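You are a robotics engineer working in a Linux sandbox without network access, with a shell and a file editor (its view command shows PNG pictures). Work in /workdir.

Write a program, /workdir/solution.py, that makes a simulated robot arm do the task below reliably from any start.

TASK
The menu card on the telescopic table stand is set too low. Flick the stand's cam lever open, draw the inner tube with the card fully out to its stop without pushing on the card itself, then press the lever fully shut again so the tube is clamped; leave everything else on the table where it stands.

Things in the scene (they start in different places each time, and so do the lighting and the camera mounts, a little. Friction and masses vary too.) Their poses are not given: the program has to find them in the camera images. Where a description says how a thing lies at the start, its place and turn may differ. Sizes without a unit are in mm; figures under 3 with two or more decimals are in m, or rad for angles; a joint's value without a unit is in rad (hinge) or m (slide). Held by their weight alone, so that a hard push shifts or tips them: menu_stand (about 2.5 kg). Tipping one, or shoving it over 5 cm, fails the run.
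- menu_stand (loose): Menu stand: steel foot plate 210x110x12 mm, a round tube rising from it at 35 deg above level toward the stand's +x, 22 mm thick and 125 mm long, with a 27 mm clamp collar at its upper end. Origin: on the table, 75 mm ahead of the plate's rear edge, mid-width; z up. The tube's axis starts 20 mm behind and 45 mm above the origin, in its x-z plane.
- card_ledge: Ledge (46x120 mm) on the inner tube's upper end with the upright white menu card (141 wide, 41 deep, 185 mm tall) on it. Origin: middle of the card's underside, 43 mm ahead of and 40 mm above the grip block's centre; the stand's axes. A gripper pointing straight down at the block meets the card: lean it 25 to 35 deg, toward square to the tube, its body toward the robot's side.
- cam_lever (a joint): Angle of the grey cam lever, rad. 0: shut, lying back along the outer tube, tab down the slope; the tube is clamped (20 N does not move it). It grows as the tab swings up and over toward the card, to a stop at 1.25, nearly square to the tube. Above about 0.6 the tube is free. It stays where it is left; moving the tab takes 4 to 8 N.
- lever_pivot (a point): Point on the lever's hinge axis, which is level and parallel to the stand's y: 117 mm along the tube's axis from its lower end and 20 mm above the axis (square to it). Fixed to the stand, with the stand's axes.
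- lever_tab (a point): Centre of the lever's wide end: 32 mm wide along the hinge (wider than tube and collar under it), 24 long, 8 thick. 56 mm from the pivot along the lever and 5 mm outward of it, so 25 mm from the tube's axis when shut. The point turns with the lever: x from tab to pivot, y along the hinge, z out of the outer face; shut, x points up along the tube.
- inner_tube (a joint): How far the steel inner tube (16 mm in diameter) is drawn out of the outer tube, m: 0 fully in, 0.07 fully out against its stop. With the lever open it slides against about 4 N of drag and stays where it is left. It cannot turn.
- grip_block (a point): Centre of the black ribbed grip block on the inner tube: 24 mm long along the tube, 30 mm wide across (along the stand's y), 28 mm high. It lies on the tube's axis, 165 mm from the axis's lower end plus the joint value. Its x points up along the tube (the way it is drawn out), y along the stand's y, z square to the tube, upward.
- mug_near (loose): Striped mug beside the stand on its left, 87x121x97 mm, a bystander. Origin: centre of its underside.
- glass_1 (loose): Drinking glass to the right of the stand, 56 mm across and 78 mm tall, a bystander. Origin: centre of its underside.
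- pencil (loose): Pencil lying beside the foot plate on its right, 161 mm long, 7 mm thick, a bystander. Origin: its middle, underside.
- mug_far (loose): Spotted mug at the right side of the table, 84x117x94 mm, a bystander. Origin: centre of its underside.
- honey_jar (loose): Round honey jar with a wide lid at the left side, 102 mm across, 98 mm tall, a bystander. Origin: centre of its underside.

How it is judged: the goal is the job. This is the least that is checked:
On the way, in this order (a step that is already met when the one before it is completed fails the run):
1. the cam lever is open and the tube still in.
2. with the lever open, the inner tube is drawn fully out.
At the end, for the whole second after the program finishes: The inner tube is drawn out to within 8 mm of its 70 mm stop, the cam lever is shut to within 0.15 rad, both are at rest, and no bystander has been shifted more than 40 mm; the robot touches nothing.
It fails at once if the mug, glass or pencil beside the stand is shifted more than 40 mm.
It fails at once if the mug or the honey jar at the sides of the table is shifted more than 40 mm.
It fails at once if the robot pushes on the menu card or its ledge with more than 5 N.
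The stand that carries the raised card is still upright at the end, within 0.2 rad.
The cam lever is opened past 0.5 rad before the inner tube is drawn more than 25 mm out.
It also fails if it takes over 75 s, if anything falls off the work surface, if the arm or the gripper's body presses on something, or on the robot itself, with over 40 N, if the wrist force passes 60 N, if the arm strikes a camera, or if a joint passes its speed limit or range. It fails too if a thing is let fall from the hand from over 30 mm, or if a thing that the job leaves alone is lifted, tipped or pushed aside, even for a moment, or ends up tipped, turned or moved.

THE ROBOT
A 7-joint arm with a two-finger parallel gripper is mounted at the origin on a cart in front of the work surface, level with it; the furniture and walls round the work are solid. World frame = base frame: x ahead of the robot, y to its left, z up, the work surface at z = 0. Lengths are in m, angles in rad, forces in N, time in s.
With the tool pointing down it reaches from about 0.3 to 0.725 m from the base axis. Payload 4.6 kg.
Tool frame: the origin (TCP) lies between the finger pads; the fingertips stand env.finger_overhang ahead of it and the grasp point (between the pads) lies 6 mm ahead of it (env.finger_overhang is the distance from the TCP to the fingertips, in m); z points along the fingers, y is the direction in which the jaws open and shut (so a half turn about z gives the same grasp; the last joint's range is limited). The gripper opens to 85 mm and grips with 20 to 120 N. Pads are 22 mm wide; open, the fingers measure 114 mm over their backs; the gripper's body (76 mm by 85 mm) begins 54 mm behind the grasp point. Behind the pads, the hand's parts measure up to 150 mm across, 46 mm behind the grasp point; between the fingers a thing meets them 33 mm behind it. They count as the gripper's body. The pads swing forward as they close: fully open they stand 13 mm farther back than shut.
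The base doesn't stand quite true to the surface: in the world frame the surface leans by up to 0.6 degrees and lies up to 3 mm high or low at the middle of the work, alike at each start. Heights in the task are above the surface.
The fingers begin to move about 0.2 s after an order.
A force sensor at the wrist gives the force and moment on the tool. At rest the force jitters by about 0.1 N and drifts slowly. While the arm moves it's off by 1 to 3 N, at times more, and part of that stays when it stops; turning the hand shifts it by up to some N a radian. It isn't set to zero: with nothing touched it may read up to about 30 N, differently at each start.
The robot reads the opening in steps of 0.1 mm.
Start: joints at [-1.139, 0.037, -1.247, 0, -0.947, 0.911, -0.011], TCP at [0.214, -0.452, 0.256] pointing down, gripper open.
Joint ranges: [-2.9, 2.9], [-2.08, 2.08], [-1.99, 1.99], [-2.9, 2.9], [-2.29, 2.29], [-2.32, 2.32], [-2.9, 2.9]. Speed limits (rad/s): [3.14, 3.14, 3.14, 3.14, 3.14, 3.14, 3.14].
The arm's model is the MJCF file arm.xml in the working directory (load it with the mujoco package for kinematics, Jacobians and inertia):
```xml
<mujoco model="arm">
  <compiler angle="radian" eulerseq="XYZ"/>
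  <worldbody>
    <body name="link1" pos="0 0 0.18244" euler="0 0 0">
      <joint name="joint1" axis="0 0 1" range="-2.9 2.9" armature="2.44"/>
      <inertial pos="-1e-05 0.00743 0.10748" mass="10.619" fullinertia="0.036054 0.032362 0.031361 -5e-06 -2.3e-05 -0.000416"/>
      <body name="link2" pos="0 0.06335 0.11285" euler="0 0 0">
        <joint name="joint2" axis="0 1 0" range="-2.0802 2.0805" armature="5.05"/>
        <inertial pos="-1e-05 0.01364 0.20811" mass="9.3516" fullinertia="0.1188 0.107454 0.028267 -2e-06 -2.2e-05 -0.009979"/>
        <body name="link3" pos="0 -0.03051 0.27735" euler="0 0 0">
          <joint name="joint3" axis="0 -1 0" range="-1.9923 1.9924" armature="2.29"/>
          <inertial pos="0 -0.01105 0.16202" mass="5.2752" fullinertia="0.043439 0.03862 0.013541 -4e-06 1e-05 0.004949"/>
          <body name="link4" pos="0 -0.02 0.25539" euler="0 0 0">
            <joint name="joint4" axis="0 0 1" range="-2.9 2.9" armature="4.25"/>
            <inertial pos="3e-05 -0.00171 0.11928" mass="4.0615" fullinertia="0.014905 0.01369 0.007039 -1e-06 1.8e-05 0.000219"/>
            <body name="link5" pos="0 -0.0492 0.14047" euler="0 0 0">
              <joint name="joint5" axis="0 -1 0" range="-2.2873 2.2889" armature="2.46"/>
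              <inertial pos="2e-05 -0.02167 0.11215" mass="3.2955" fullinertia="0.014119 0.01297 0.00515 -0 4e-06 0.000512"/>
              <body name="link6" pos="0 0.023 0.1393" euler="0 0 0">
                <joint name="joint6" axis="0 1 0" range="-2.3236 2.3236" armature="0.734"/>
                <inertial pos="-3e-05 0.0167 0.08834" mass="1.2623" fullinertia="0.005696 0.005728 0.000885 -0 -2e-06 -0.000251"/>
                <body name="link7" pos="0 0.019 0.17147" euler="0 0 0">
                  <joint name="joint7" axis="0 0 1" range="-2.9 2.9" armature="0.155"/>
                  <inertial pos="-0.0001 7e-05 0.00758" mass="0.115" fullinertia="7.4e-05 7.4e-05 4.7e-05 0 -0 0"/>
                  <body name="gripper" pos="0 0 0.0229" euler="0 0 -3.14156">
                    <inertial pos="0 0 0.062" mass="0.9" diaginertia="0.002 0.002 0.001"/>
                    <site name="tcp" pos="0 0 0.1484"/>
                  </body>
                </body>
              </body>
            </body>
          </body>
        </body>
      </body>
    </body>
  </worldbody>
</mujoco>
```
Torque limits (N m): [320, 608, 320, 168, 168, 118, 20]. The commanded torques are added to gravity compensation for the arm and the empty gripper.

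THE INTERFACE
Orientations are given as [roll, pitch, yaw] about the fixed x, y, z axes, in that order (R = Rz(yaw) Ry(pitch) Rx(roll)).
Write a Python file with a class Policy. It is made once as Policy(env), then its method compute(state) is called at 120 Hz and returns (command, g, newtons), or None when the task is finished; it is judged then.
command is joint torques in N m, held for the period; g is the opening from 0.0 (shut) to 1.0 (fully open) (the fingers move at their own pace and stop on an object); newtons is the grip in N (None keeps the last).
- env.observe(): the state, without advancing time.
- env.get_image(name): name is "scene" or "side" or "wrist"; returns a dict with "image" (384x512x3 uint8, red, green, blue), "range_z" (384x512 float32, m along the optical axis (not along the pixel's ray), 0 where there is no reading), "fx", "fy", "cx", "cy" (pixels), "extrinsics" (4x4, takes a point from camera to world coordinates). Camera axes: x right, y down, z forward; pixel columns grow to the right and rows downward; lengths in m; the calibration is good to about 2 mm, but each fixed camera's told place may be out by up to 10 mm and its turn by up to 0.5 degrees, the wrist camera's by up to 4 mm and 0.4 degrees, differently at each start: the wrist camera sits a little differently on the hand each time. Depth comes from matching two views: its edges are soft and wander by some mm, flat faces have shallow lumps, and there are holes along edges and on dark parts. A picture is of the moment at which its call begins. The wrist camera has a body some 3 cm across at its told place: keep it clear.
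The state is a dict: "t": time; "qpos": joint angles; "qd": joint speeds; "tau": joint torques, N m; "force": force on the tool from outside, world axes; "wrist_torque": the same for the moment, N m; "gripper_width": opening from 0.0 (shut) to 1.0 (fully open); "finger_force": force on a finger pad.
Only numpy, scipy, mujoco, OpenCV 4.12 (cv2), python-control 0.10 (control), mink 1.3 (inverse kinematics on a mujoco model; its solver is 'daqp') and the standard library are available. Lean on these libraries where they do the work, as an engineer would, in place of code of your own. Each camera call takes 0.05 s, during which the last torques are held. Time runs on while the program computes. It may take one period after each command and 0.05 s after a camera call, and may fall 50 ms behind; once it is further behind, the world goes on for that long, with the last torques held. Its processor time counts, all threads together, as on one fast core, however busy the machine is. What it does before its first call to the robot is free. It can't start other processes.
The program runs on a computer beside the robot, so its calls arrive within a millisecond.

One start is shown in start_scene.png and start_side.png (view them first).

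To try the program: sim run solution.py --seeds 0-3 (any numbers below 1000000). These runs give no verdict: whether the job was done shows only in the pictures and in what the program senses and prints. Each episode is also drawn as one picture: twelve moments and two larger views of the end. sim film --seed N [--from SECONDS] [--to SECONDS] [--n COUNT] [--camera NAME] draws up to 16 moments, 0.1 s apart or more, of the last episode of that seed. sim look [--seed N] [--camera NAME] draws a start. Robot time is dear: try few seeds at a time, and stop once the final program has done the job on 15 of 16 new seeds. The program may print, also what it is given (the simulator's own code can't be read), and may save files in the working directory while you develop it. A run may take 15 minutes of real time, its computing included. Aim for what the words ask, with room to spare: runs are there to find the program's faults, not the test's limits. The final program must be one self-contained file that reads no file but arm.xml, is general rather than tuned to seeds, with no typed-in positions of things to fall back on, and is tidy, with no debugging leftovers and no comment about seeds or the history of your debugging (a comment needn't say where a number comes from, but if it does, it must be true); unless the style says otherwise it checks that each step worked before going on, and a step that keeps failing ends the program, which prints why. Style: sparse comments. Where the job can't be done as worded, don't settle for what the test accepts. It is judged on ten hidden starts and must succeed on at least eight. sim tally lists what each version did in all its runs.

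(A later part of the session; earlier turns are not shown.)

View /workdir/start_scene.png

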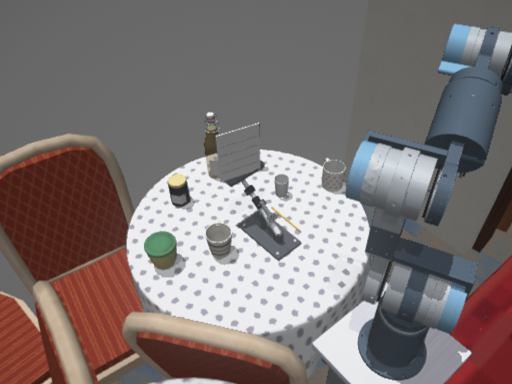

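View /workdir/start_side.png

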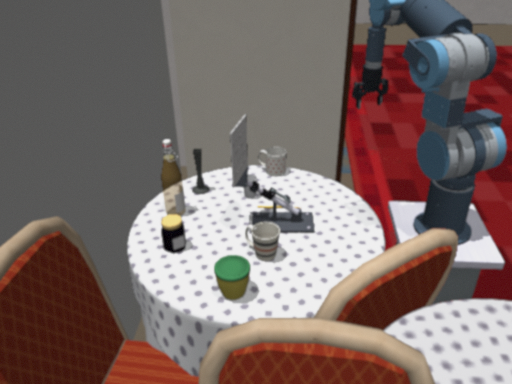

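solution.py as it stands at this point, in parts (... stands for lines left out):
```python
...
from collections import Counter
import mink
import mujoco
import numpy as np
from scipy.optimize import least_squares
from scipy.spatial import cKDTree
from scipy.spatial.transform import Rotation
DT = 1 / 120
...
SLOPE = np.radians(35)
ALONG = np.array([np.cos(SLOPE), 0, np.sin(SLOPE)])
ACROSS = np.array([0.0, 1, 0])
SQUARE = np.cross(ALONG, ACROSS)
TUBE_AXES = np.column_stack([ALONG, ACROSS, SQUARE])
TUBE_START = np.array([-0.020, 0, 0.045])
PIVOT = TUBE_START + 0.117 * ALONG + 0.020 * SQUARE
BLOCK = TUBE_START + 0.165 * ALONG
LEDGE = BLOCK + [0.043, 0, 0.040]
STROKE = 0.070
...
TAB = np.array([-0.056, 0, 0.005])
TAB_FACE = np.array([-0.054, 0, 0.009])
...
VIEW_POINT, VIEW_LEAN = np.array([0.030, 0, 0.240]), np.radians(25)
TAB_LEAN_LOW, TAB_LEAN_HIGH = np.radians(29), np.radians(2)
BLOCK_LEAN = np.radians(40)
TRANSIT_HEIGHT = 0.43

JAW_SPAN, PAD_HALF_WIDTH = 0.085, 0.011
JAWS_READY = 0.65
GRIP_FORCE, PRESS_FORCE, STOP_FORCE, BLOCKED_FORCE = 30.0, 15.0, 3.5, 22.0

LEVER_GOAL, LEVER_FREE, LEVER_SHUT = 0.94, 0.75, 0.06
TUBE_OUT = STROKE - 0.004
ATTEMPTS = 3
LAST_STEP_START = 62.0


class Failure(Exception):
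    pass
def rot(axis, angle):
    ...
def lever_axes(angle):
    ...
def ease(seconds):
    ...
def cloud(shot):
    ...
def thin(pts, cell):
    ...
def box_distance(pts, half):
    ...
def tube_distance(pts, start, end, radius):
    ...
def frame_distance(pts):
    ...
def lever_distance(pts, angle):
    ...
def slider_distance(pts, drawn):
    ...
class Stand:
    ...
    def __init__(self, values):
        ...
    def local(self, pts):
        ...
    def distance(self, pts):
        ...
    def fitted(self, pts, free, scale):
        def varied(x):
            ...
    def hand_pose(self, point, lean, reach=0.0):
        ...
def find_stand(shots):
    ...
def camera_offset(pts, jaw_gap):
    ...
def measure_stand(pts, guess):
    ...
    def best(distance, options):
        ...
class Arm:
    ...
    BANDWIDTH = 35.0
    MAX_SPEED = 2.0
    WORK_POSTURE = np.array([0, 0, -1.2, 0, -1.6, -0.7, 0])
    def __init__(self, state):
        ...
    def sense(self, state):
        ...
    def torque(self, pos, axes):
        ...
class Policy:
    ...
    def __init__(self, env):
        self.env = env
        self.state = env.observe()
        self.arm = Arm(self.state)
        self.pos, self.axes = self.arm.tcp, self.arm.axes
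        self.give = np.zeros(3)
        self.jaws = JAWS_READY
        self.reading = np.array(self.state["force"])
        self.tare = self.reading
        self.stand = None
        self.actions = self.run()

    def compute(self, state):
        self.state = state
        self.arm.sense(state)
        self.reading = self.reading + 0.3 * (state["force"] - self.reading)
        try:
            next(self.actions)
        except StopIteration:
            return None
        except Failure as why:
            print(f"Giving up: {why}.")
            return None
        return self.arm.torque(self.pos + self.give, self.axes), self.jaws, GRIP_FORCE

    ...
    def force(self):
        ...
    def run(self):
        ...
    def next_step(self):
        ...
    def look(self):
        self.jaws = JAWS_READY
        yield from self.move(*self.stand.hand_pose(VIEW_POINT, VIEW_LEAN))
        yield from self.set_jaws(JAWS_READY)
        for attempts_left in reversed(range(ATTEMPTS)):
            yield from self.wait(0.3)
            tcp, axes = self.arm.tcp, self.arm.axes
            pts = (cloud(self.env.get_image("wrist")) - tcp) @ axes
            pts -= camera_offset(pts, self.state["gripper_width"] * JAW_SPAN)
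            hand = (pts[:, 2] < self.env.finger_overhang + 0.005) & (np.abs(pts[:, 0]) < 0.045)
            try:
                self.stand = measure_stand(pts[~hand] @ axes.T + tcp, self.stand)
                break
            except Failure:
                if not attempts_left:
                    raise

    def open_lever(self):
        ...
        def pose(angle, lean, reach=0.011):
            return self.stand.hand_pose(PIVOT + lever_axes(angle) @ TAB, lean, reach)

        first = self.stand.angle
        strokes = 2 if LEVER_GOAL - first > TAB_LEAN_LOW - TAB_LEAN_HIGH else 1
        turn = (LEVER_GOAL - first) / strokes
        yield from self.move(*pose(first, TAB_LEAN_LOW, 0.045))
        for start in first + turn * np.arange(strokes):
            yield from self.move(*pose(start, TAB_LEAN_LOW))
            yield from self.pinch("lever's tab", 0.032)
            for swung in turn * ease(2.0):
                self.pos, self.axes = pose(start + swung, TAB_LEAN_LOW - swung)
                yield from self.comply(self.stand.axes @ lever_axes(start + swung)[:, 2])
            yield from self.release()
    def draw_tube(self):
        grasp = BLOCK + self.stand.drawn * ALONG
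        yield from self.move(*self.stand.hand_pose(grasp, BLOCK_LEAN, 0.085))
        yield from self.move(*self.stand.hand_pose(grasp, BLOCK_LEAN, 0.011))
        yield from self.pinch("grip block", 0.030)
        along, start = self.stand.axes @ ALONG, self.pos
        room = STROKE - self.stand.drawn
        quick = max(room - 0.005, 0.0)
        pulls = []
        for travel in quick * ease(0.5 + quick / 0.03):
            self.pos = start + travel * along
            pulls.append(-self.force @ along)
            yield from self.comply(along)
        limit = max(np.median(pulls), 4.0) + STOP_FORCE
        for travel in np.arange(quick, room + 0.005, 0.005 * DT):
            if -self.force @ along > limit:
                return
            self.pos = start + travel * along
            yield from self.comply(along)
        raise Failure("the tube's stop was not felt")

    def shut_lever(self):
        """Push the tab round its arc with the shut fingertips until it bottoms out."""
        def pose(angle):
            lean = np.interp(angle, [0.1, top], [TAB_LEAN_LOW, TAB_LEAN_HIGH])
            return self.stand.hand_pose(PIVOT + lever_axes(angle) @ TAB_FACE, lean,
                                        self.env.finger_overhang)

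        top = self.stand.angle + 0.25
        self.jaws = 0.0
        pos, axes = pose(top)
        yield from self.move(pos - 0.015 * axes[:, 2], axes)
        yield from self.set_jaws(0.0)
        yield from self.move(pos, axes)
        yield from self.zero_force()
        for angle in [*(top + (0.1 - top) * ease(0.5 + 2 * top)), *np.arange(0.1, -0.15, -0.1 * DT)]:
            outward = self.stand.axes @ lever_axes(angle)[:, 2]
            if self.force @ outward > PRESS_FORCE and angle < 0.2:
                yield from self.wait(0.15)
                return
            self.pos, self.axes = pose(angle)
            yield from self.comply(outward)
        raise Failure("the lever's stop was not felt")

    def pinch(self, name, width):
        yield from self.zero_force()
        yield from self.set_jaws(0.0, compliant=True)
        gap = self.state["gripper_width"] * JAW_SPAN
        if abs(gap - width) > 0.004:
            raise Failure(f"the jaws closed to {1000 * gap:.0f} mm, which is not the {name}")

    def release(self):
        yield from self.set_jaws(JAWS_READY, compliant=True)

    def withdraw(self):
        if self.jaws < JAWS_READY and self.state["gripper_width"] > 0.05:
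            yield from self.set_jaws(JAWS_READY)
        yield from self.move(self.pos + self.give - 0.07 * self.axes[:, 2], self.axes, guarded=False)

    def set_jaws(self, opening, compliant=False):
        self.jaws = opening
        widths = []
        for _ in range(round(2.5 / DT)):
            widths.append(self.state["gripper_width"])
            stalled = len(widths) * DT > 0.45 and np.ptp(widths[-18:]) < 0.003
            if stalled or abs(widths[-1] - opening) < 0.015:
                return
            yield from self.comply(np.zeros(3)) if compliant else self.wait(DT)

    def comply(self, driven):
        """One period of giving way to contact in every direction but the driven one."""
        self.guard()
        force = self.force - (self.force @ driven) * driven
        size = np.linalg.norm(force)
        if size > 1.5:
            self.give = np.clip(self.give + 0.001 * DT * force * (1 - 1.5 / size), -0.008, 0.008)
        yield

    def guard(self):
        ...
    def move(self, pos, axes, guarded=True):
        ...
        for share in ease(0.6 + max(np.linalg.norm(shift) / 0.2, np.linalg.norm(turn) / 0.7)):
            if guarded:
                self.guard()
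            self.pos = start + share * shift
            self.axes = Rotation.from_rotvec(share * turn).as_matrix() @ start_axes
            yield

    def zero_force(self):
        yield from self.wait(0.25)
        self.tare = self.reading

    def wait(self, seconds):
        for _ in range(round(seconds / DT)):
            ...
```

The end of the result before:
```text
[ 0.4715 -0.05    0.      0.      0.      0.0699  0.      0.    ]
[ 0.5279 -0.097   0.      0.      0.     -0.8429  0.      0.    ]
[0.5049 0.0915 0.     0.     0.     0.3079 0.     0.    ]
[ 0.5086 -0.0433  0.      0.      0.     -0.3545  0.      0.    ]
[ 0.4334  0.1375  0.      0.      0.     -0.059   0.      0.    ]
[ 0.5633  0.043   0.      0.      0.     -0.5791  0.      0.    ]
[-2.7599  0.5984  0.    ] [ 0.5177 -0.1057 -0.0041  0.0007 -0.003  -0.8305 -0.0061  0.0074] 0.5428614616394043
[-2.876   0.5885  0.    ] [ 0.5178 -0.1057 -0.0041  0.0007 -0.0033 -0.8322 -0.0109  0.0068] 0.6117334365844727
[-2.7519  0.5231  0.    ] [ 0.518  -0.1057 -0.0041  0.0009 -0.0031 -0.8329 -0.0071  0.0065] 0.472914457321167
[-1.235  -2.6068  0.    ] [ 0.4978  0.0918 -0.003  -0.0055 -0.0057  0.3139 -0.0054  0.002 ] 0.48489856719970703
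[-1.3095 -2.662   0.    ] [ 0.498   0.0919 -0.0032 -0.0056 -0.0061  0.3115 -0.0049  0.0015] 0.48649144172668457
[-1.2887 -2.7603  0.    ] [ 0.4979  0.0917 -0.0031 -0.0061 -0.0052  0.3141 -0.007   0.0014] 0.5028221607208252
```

```bash
cd /workdir; cat solution.py devtail.py > dev.py; sim run dev.py --seeds 1
cat > v4.py <<'E'
from solution import *
import pickle,sys,glob,os, matplotlib.pyplot as plt
fs=sorted(glob.glob('data/r_*'),key=os.path.getmtime)[-int(sys.argv[1]):]
fig,ax=plt.subplots(5,len(fs),figsize=(20,14),squeeze=False)
for i,f in enumerate(fs):
    fits,shots,log=pickle.load(open(f,'rb'));L={k:np.array([l[k] for l in log]) for k in log[0]};t=L['t']
    A=Stand(fits[0][0]).axes@TUBE_AXES
    ax[0,i].plot(t,L['f']@A);ax[0,i].set_title(f+' force u,y,n');ax[1,i].plot(t,L['give']@A*1000);ax[2,i].plot(t,L['err']@A*1000)
    ax[3,i].plot(t,L['gripper_width']*85,t,L['finger_force']);ax[4,i].plot(t,L['qpos'])
for a in ax.flat:a.grid()
plt.tight_layout();plt.savefig('t.png',dpi=95)
E
python v4.py 1
```

View /workdir/t.png

```text
seed 1: ran (39.94 s, 0.77 s of it while the program computed)
  peaks (forces smoothed over 0.04 s; joint_speed as a share of its limit): {'wrist_N': 15.87, 'joint_speed': 0.32}
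  printed:
      cam [-1.1806 -2.6665  0.    ]
      fit 7.3 [ 0.4997  0.0895 -0.0023 -0.0049 -0.0048  0.3133 -0.0038  0.0018]
      cam [-1.2177 -2.6653  0.    ]
      fit 19.4 [ 0.5001  0.0891 -0.0023 -0.0055 -0.0058  0.3183  0.9352  0.0018]
    Tried to open the lever: lever at 0.94 rad, tube 1.8 mm out.
    An attempt to draw the tube stopped: the tube's stop was not felt.
      cam [-1.1844 -2.6578  0.    ]
      fit 29.6 [ 0.5036  0.0912 -0.0023 -0.0051 -0.005   0.3106  0.9394  0.0704]
    Tried to draw the tube: lever at 0.94 rad, tube 70.4 mm out.
      cam [-1.2256 -2.668   0.    ]
      fit 38.3 [ 0.504   0.0911 -0.0024 -0.0052 -0.0054  0.3127 -0.0133  0.0704]
    Tried to shut the lever: lever at -0.01 rad, tube 70.4 mm out.
    Done: the card is raised and the tube clamped.
seed 1 drawn, picture: /workdir/pics/film_9_1.png
1 run
```

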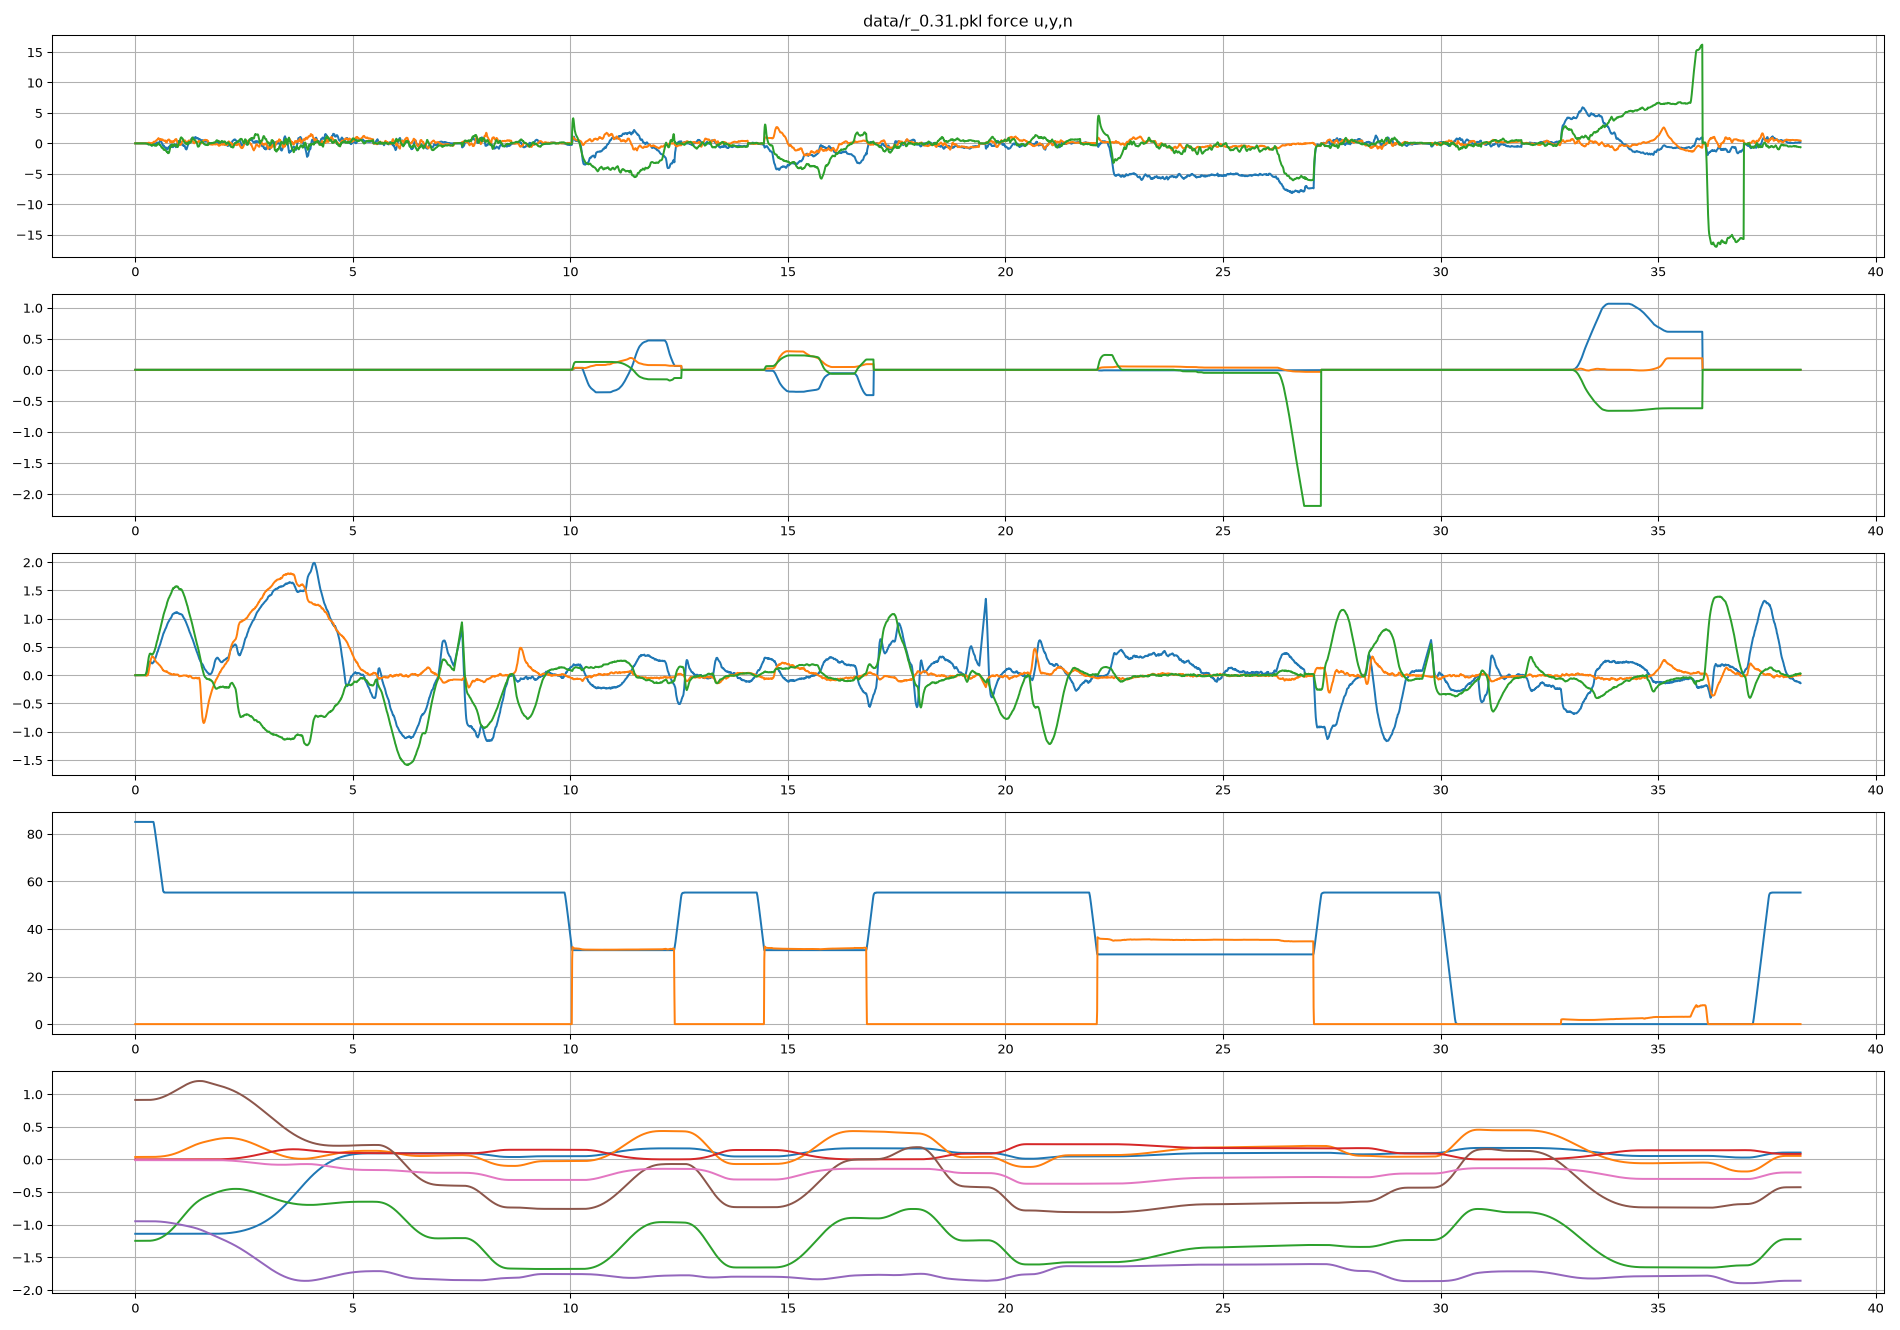

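```bash
cd /workdir; python - <<'E'
s=open('solution.py').read()
def rep(a,b):
    global s
    assert s.count(a)==1,a
    s=s.replace(a,b)
rep('''        pulls = []
        for travel in quick * ease(0.5 + quick / 0.03):
            self.pos = start + travel * along
            pulls.append(-self.force @ along)
            yield from self.comply(along)
        limit = max(np.median(pulls), 4.0) + STOP_FORCE
        for travel in np.arange(quick, room + 0.005, 0.005 * DT):
            if -self.force @ along > limit:
                return
            self.pos = start + travel * along
            yield from self.comply(along)
''','''        forces = []
        for travel in [*(quick * ease(0.5 + quick / 0.03)), *np.arange(quick, room + 0.005, 0.004 * DT)]:
            if travel > 0.0015:
                forces.append(self.force)
                extra = self.force - np.median(forces[-150:], axis=0)
                if travel > quick and extra @ along < 0 and np.linalg.norm(extra) > STOP_FORCE:
                    return
            self.pos = start + travel * along
            # Holding the slope rigidly keeps the drag from towing the stand.
            yield from self.comply(along, self.stand.axes @ SQUARE)
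''')
rep('''        for angle in [*(top + (0.1 - top) * ease(0.5 + 2 * top)), *np.arange(0.1, -0.15, -0.1 * DT)]:
            outward = self.stand.axes @ lever_axes(angle)[:, 2]
            if self.force @ outward > PRESS_FORCE and angle < 0.2:
                yield from self.wait(0.15)
                return
            self.pos, self.axes = pose(angle)
            yield from self.comply(outward)
''','''        for angle in top + (bottom - top) * ease(0.5 + 2 * top):
            self.pos, self.axes = pose(angle)
            yield from self.comply(self.stand.axes @ lever_axes(angle)[:, 2])
        # The last of the press is vertical, so that it does not shove the stand.
        up = self.stand.axes[:, 2]
        for _ in range(round(3.0 / DT)):
            if self.force @ self.stand.axes @ SQUARE > PRESS_FORCE:
                return
            self.pos = self.pos - 0.006 * DT * up
            yield from self.comply(up)
''')
rep("[0.1, top]","[bottom, top]")
rep("top = self.stand.angle + 0.25","top, bottom = self.stand.angle + 0.25, 0.12")
rep("30.0, 15.0, 3.5, 22.0","30.0, 13.0, 3.5, 22.0")
rep('''def comply(self, driven):
        """One period of giving way to contact in every direction but the driven one."""''','''def comply(self, *stiff):
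        """One period of giving way to contact, except along the stiff directions."""''')
rep("self.force - (self.force @ driven) * driven","self.force - sum((self.force @ axis) * axis for axis in stiff)")
rep("self.comply(np.zeros(3))","self.comply()")
rep('''    def release(self):
        yield from self.set_jaws(JAWS_READY, compliant=True)

''','')
rep("yield from self.release()","yield from self.set_jaws(JAWS_READY)")
open('solution.py','w').write(s)
E
cat solution.py devtail.py > dev.py; sim run dev.py --seeds 2-4; python v4.py 3
```

View /workdir/t.png

```text
seed 2: ran (38.58 s, 0.74 s of it while the program computed)
  peaks (forces smoothed over 0.04 s; joint_speed as a share of its limit): {'wrist_N': 16.58, 'joint_speed': 0.28}
  printed:
      cam [-2.7664  0.6308  0.    ]
      fit 6.5 [ 0.5202 -0.1073 -0.0033  0.0018 -0.0069 -0.8326 -0.0031  0.0079]
      cam [-2.7887  0.7004  0.    ]
      fit 18.7 [ 0.5205 -0.1069 -0.0033  0.0034 -0.0062 -0.8331  0.9451  0.0082]
    Tried to open the lever: lever at 0.95 rad, tube 8.2 mm out.
      cam [-2.7436  0.6577  0.    ]
      fit 28.6 [ 0.5209 -0.1073 -0.0034  0.0037 -0.0064 -0.8391  0.9432  0.0709]
    Tried to draw the tube: lever at 0.94 rad, tube 70.9 mm out.
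      cam [-2.753  0.668  0.   ]
      fit 37.0 [ 0.5209 -0.1074 -0.0034  0.0042 -0.0062 -0.8373 -0.0074  0.0703]
    Tried to shut the lever: lever at -0.01 rad, tube 70.3 mm out.
    Done: the card is raised and the tube clamped.
seed 3: ran (44.94 s, 0.81 s of it while the program computed)
  peaks (forces smoothed over 0.04 s; joint_speed as a share of its limit): {'wrist_N': 15.67, 'joint_speed': 0.31}
  printed:
      cam [0.6758 0.2834 0.    ]
      fit 6.5 [ 0.4656 -0.0524 -0.0011  0.0011 -0.0063  0.0598 -0.0016  0.0043]
      cam [0.6282 0.2846 0.    ]
      fit 18.6 [ 0.4657 -0.052  -0.0011  0.0024 -0.0064  0.0566  0.9282  0.0043]
    Tried to open the lever: lever at 0.93 rad, tube 4.3 mm out.
      cam [0.636  0.2113 0.    ]
      fit 26.8 [ 0.4651 -0.0523 -0.0011  0.0016 -0.0058  0.0565  0.9337  0.0645]
    Tried to draw the tube: lever at 0.93 rad, tube 64.5 mm out.
      cam [0.7052 0.2842 0.    ]
      fit 34.2 [ 0.4655 -0.052  -0.0011  0.0021 -0.0069  0.0557  0.9321  0.0698]
    Tried to draw the tube: lever at 0.93 rad, tube 69.8 mm out.
      cam [0.7106 0.305  0.    ]
      fit 43.3 [ 0.4655 -0.052  -0.0012  0.0021 -0.0068  0.0562 -0.0089  0.0693]
    Tried to shut the lever: lever at -0.01 rad, tube 69.3 mm out.
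    Done: the card is raised and the tube clamped.
seed 4: ran (39.14 s, 1.0 s of it while the program computed)
  peaks (forces smoothed over 0.04 s; joint_speed as a share of its limit): {'wrist_N': 16.53, 'joint_speed': 0.3}
  printed:
      cam [1.256  0.1184 0.    ]
      fit 7.1 [ 0.5608  0.0451 -0.0039  0.0019 -0.0021 -0.5913 -0.0139  0.0067]
      cam [1.1757 0.1091 0.    ]
      fit 19.4 [ 0.5608  0.0453 -0.0039  0.0019 -0.0017 -0.592   0.9454  0.0068]
    Tried to open the lever: lever at 0.95 rad, tube 6.8 mm out.
      cam [1.2548 0.0757 0.    ]
      fit 29.2 [ 0.5611  0.0448 -0.0039  0.0027 -0.0015 -0.59    0.9477  0.0701]
    Tried to draw the tube: lever at 0.95 rad, tube 70.1 mm out.
      cam [1.2158 0.0952 0.    ]
      fit 37.5 [ 0.5615  0.0449 -0.0039  0.0025 -0.002  -0.591  -0.0181  0.0699]
    Tried to shut the lever: lever at -0.02 rad, tube 69.9 mm out.
    Done: the card is raised and the tube clamped.
seed 2 drawn, picture: /workdir/pics/film_12_2.png
seed 3 drawn, picture: /workdir/pics/film_12_3.png
seed 4 drawn, picture: /workdir/pics/film_12_4.png
3 run
```

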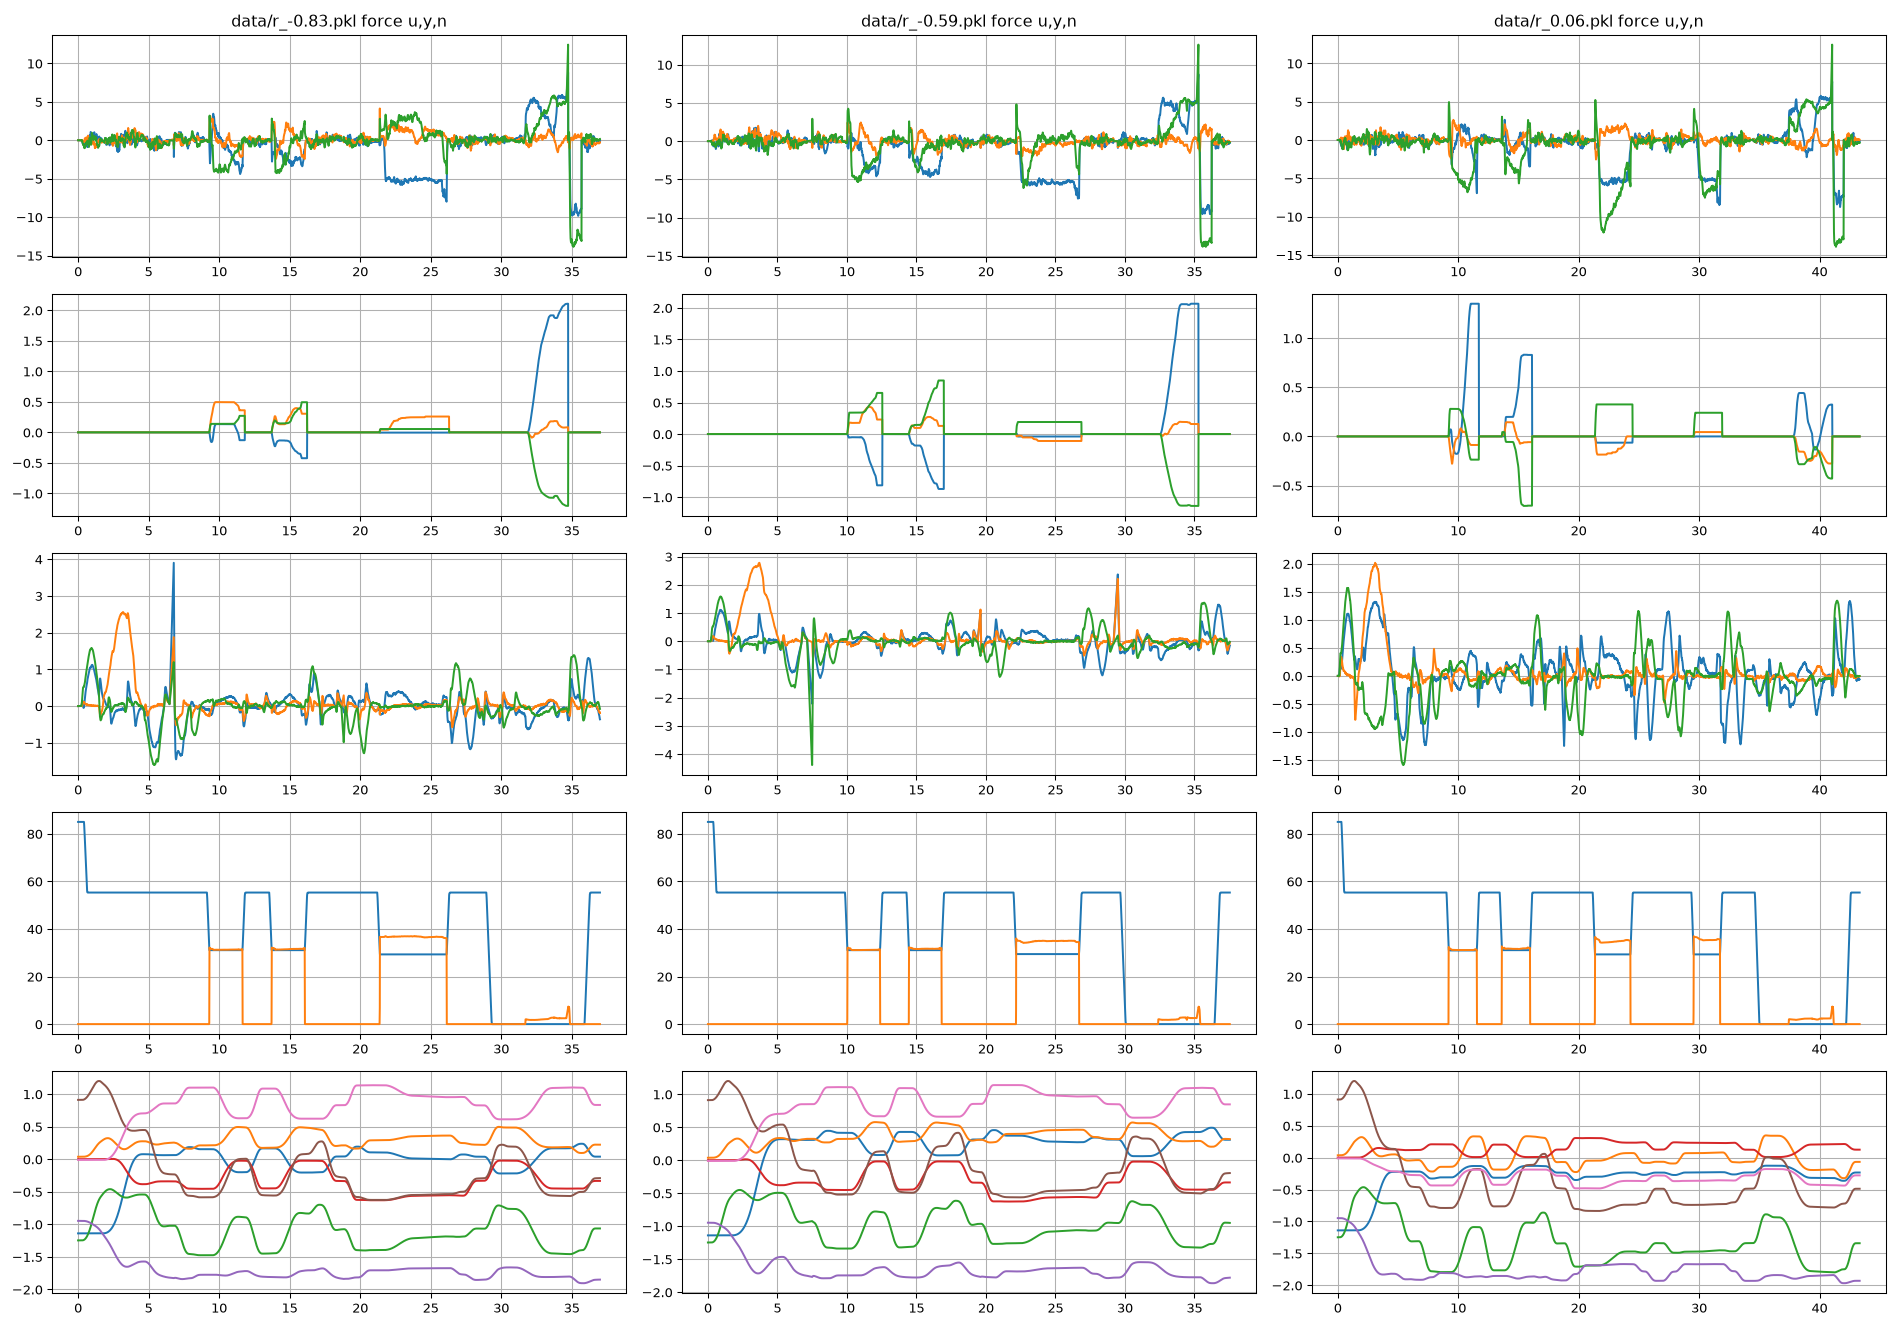

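```bash
cd /workdir; python - <<'E'
s=open('solution.py').read()
def rep(a,b):
    global s
    assert s.count(a)==1,a
    s=s.replace(a,b)
a=s.index("        forces = []\n"); b=s.index('''        raise Failure("the tube's stop''')
s=s[:a]+'''        lifts = []
        for travel in quick * ease(0.5 + quick / 0.03):
            self.pos = start + travel * along
            lifts.append(-self.force[2])
            yield from self.comply(along)
        # With the slope held rigidly, the stop shows as the stand's weight coming onto the hand.
        for travel in np.arange(quick, room + 0.004, 0.004 * DT):
            self.pos = start + travel * along
            lifts.append(-self.force[2])
            if travel > max(room - 0.002, 0.002) and lifts[-1] - np.median(lifts[-150:]) > STOP_FORCE:
                return
            yield from self.comply(along, self.stand.axes @ SQUARE)
'''+s[b:]
rep('''        return self.arm.torque(self.pos + self.give, self.axes), self.jaws, GRIP_FORCE
''','''        torque = np.zeros(7) if self.resting else self.arm.torque(self.pos + self.give, self.axes)
        return torque, self.jaws, GRIP_FORCE
''')
rep('''        self.stand = None
''','''        self.resting = False
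        self.stand = None
''')
rep('''            yield from self.wait(0.3)
''','''            yield from self.rest()
''')
rep('''    def zero_force(self):''','''    def rest(self):
        """End on gravity compensation alone, as the last torques are held during image work."""
        yield from self.wait(0.3)
        self.resting = True
        yield
        self.resting = False

    def zero_force(self):''')
rep("TUBE_OUT = STROKE - 0.004","TUBE_OUT = STROKE - 0.003")
open('solution.py','w').write(s)
E
cat > t3.py <<'E'
from solution import *
import itertools
np.set_printoptions(precision=2,suppress=True,linewidth=150)
q0=np.array([-1.139,0.037,-1.247,0,-0.947,0.911,-0.011])
for (x,y),yaw in itertools.product([(.39,0),(.42,0),(.41,.15),(.42,-.15),(.6,0),(.58,.15)],(-1.1,0,.7)):
    a=Arm(dict(qpos=q0,qd=q0*0));S=Stand([x,y,0,0,0,yaw,0,0]);tab=lambda t:PIVOT+lever_axes(t)@TAB
    v=S.hand_pose(VIEW_POINT,VIEW_LEAN)
    W=[(np.array([*a.tcp[:2],.43]),a.axes),(np.array([*v[0][:2],.43]),v[1]),v,S.hand_pose(tab(0),TAB_LEAN_LOW,.045),S.hand_pose(tab(0),TAB_LEAN_LOW,.011),S.hand_pose(tab(.47),TAB_LEAN_HIGH,.011),S.hand_pose(tab(.47),TAB_LEAN_LOW,.011),S.hand_pose(tab(.94),TAB_LEAN_HIGH,.081),v,S.hand_pose(BLOCK,BLOCK_LEAN,.085),S.hand_pose(BLOCK,BLOCK_LEAN,.011),S.hand_pose(BLOCK+.07*ALONG,BLOCK_LEAN,.011)]
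    p,R=a.tcp,a.axes;E=[];Q=[]
    for p1,R1 in W:
        r=Rotation.from_matrix(R1@R.T).as_rotvec();e=0
        for k in ease(1.6):
            a.torque(p+k*(p1-p),Rotation.from_rotvec(k*r).as_matrix()@R);e=max(e,np.linalg.norm(a.tool_task.compute_error(a.config)[:3]));Q.append(a.config.q)
        p,R=p1,R1;E.append(e*1000)
    print(x,y,yaw,'err mm',round(max(E),2),np.argmax(E),np.abs(Q).max(0))
E
python t3.py; cat solution.py devtail.py > dev.py; sim run dev.py --seeds 3,5,6; python v4.py 3
```

View /workdir/t.png

```text
0.39 0 -1.1 err mm 22.46 1 [1.14 0.32 1.68 0.71 2.12 1.18 1.74]
0.39 0 0 err mm 0.01 1 [1.14 0.51 1.94 0.14 2.16 1.21 0.11]
0.39 0 0.7 err mm 0.02 1 [1.14 0.32 1.86 0.7  2.14 1.18 1.42]
0.42 0 -1.1 err mm 17.97 1 [1.14 0.32 1.57 0.71 2.07 1.18 1.69]
0.42 0 0 err mm 0.01 1 [1.14 0.4  1.93 0.13 2.01 1.18 0.08]
0.42 0 0.7 err mm 0.01 1 [1.14 0.32 1.77 0.69 2.07 1.18 1.37]
0.41 0.15 -1.1 err mm 81.58 1 [1.14 0.4  1.31 0.69 2.06 1.18 1.92]
0.41 0.15 0 err mm 49.79 1 [1.14 0.32 1.86 0.51 1.98 1.18 0.85]
0.41 0.15 0.7 err mm 0.01 1 [1.14 0.32 1.85 0.52 2.   1.18 0.88]
0.42 -0.15 -1.1 err mm 0.02 1 [1.14 0.32 1.67 0.7  2.   1.18 1.38]
0.42 -0.15 0 err mm 0.01 0 [1.14 0.32 1.82 0.51 1.97 1.18 0.86]
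0.42 -0.15 0.7 err mm 0.02 1 [1.14 0.32 1.5  0.71 2.04 1.18 1.63]
0.6 0 -1.1 err mm 1.9 1 [1.14 0.67 1.25 0.7  1.72 1.18 1.47]
0.6 0 0 err mm 0.01 1 [1.14 0.66 1.38 0.08 1.7  1.18 0.06]
0.6 0 0.7 err mm 0.02 1 [1.14 0.66 1.25 0.63 1.75 1.18 1.14]
0.58 0.15 -1.1 err mm 57.59 1 [1.14 0.76 1.25 0.71 1.65 1.18 1.67]
0.58 0.15 0 err mm 14.96 1 [1.14 0.66 1.36 0.32 1.71 1.18 0.51]
0.58 0.15 0.7 err mm 0.02 1 [1.14 0.66 1.29 0.51 1.74 1.18 0.85]
seed 3: ran (39.18 s, 0.71 s of it while the program computed)
  peaks (forces smoothed over 0.04 s; joint_speed as a share of its limit): {'wrist_N': 15.52, 'joint_speed': 0.32}
  printed:
      cam [0.6613 0.3147 0.    ]
      fit 6.6 [ 0.4656 -0.0524 -0.0011  0.0006 -0.0065  0.0581 -0.0035  0.0043]
      cam [0.6513 0.3212 0.    ]
      fit 18.7 [ 0.4657 -0.0525 -0.0011  0.0015 -0.0069  0.061   0.9316  0.0043]
    Tried to open the lever: lever at 0.93 rad, tube 4.3 mm out.
      cam [0.6292 0.2286 0.    ]
      fit 28.5 [ 0.4659 -0.0522 -0.0011  0.0025 -0.006   0.0605  0.9302  0.0696]
    Tried to draw the tube: lever at 0.93 rad, tube 69.6 mm out.
      cam [0.6252 0.2708 0.    ]
      fit 37.6 [ 0.4662 -0.0523 -0.0011  0.002  -0.0068  0.0613 -0.0069  0.07  ]
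    Tried to shut the lever: lever at -0.01 rad, tube 70.0 mm out.
    Done: the card is raised and the tube clamped.
seed 5: ran (39.19 s, 0.59 s of it while the program computed)
  peaks (forces smoothed over 0.04 s; joint_speed as a share of its limit): {'wrist_N': 16.42, 'joint_speed': 0.36}
  printed:
      cam [3.0009 1.0073 0.    ]
      fit 7.3 [ 0.4259  0.1397 -0.0048 -0.0008 -0.0077 -0.073  -0.0071  0.0104]
      cam [3.0851 0.958  0.    ]
      fit 19.4 [ 0.4256  0.1394 -0.0048  0.0008 -0.0075 -0.0713  0.9403  0.0107]
    Tried to open the lever: lever at 0.94 rad, tube 10.7 mm out.
      cam [2.977  0.9759 0.    ]
      fit 29.3 [ 0.4265  0.1395 -0.0047  0.0007 -0.0063 -0.0754  0.9454  0.07  ]
    Tried to draw the tube: lever at 0.95 rad, tube 70.0 mm out.
      cam [3.0691 0.918  0.    ]
      fit 37.7 [ 0.4272  0.1395 -0.0048  0.0009 -0.0077 -0.0763 -0.0129  0.07  ]
    Tried to shut the lever: lever at -0.01 rad, tube 70.0 mm out.
    Done: the card is raised and the tube clamped.
seed 6: ran (39.63 s, 0.67 s of it while the program computed)
  peaks (forces smoothed over 0.04 s; joint_speed as a share of its limit): {'wrist_N': 16.07, 'joint_speed': 0.33}
  printed:
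      cam [0.6742 1.3926 0.    ]
      fit 6.7 [ 0.5003 -0.0312  0.0003  0.0004 -0.0046 -0.085  -0.0039  0.0126]
      cam [0.5741 1.3919 0.    ]
      fit 18.9 [ 0.4999 -0.0313  0.0003 -0.0002 -0.0036 -0.0859  0.9261  0.0131]
    Tried to open the lever: lever at 0.93 rad, tube 13.1 mm out.
      cam [0.5444 1.3908 0.    ]
      fit 28.6 [ 0.5005 -0.031   0.0003  0.001  -0.0037 -0.0859  0.9276  0.0702]
    Tried to draw the tube: lever at 0.93 rad, tube 70.2 mm out.
      cam [0.656  1.3524 0.    ]
      fit 38.1 [ 0.5006 -0.0313  0.0002  0.0006 -0.0039 -0.0843 -0.0101  0.0704]
    Tried to shut the lever: lever at -0.01 rad, tube 70.4 mm out.
    Done: the card is raised and the tube clamped.
seed 3 drawn, picture: /workdir/pics/film_15_3.png
seed 5 drawn, picture: /workdir/pics/film_15_5.png
seed 6 drawn, picture: /workdir/pics/film_15_6.png
3 run
```

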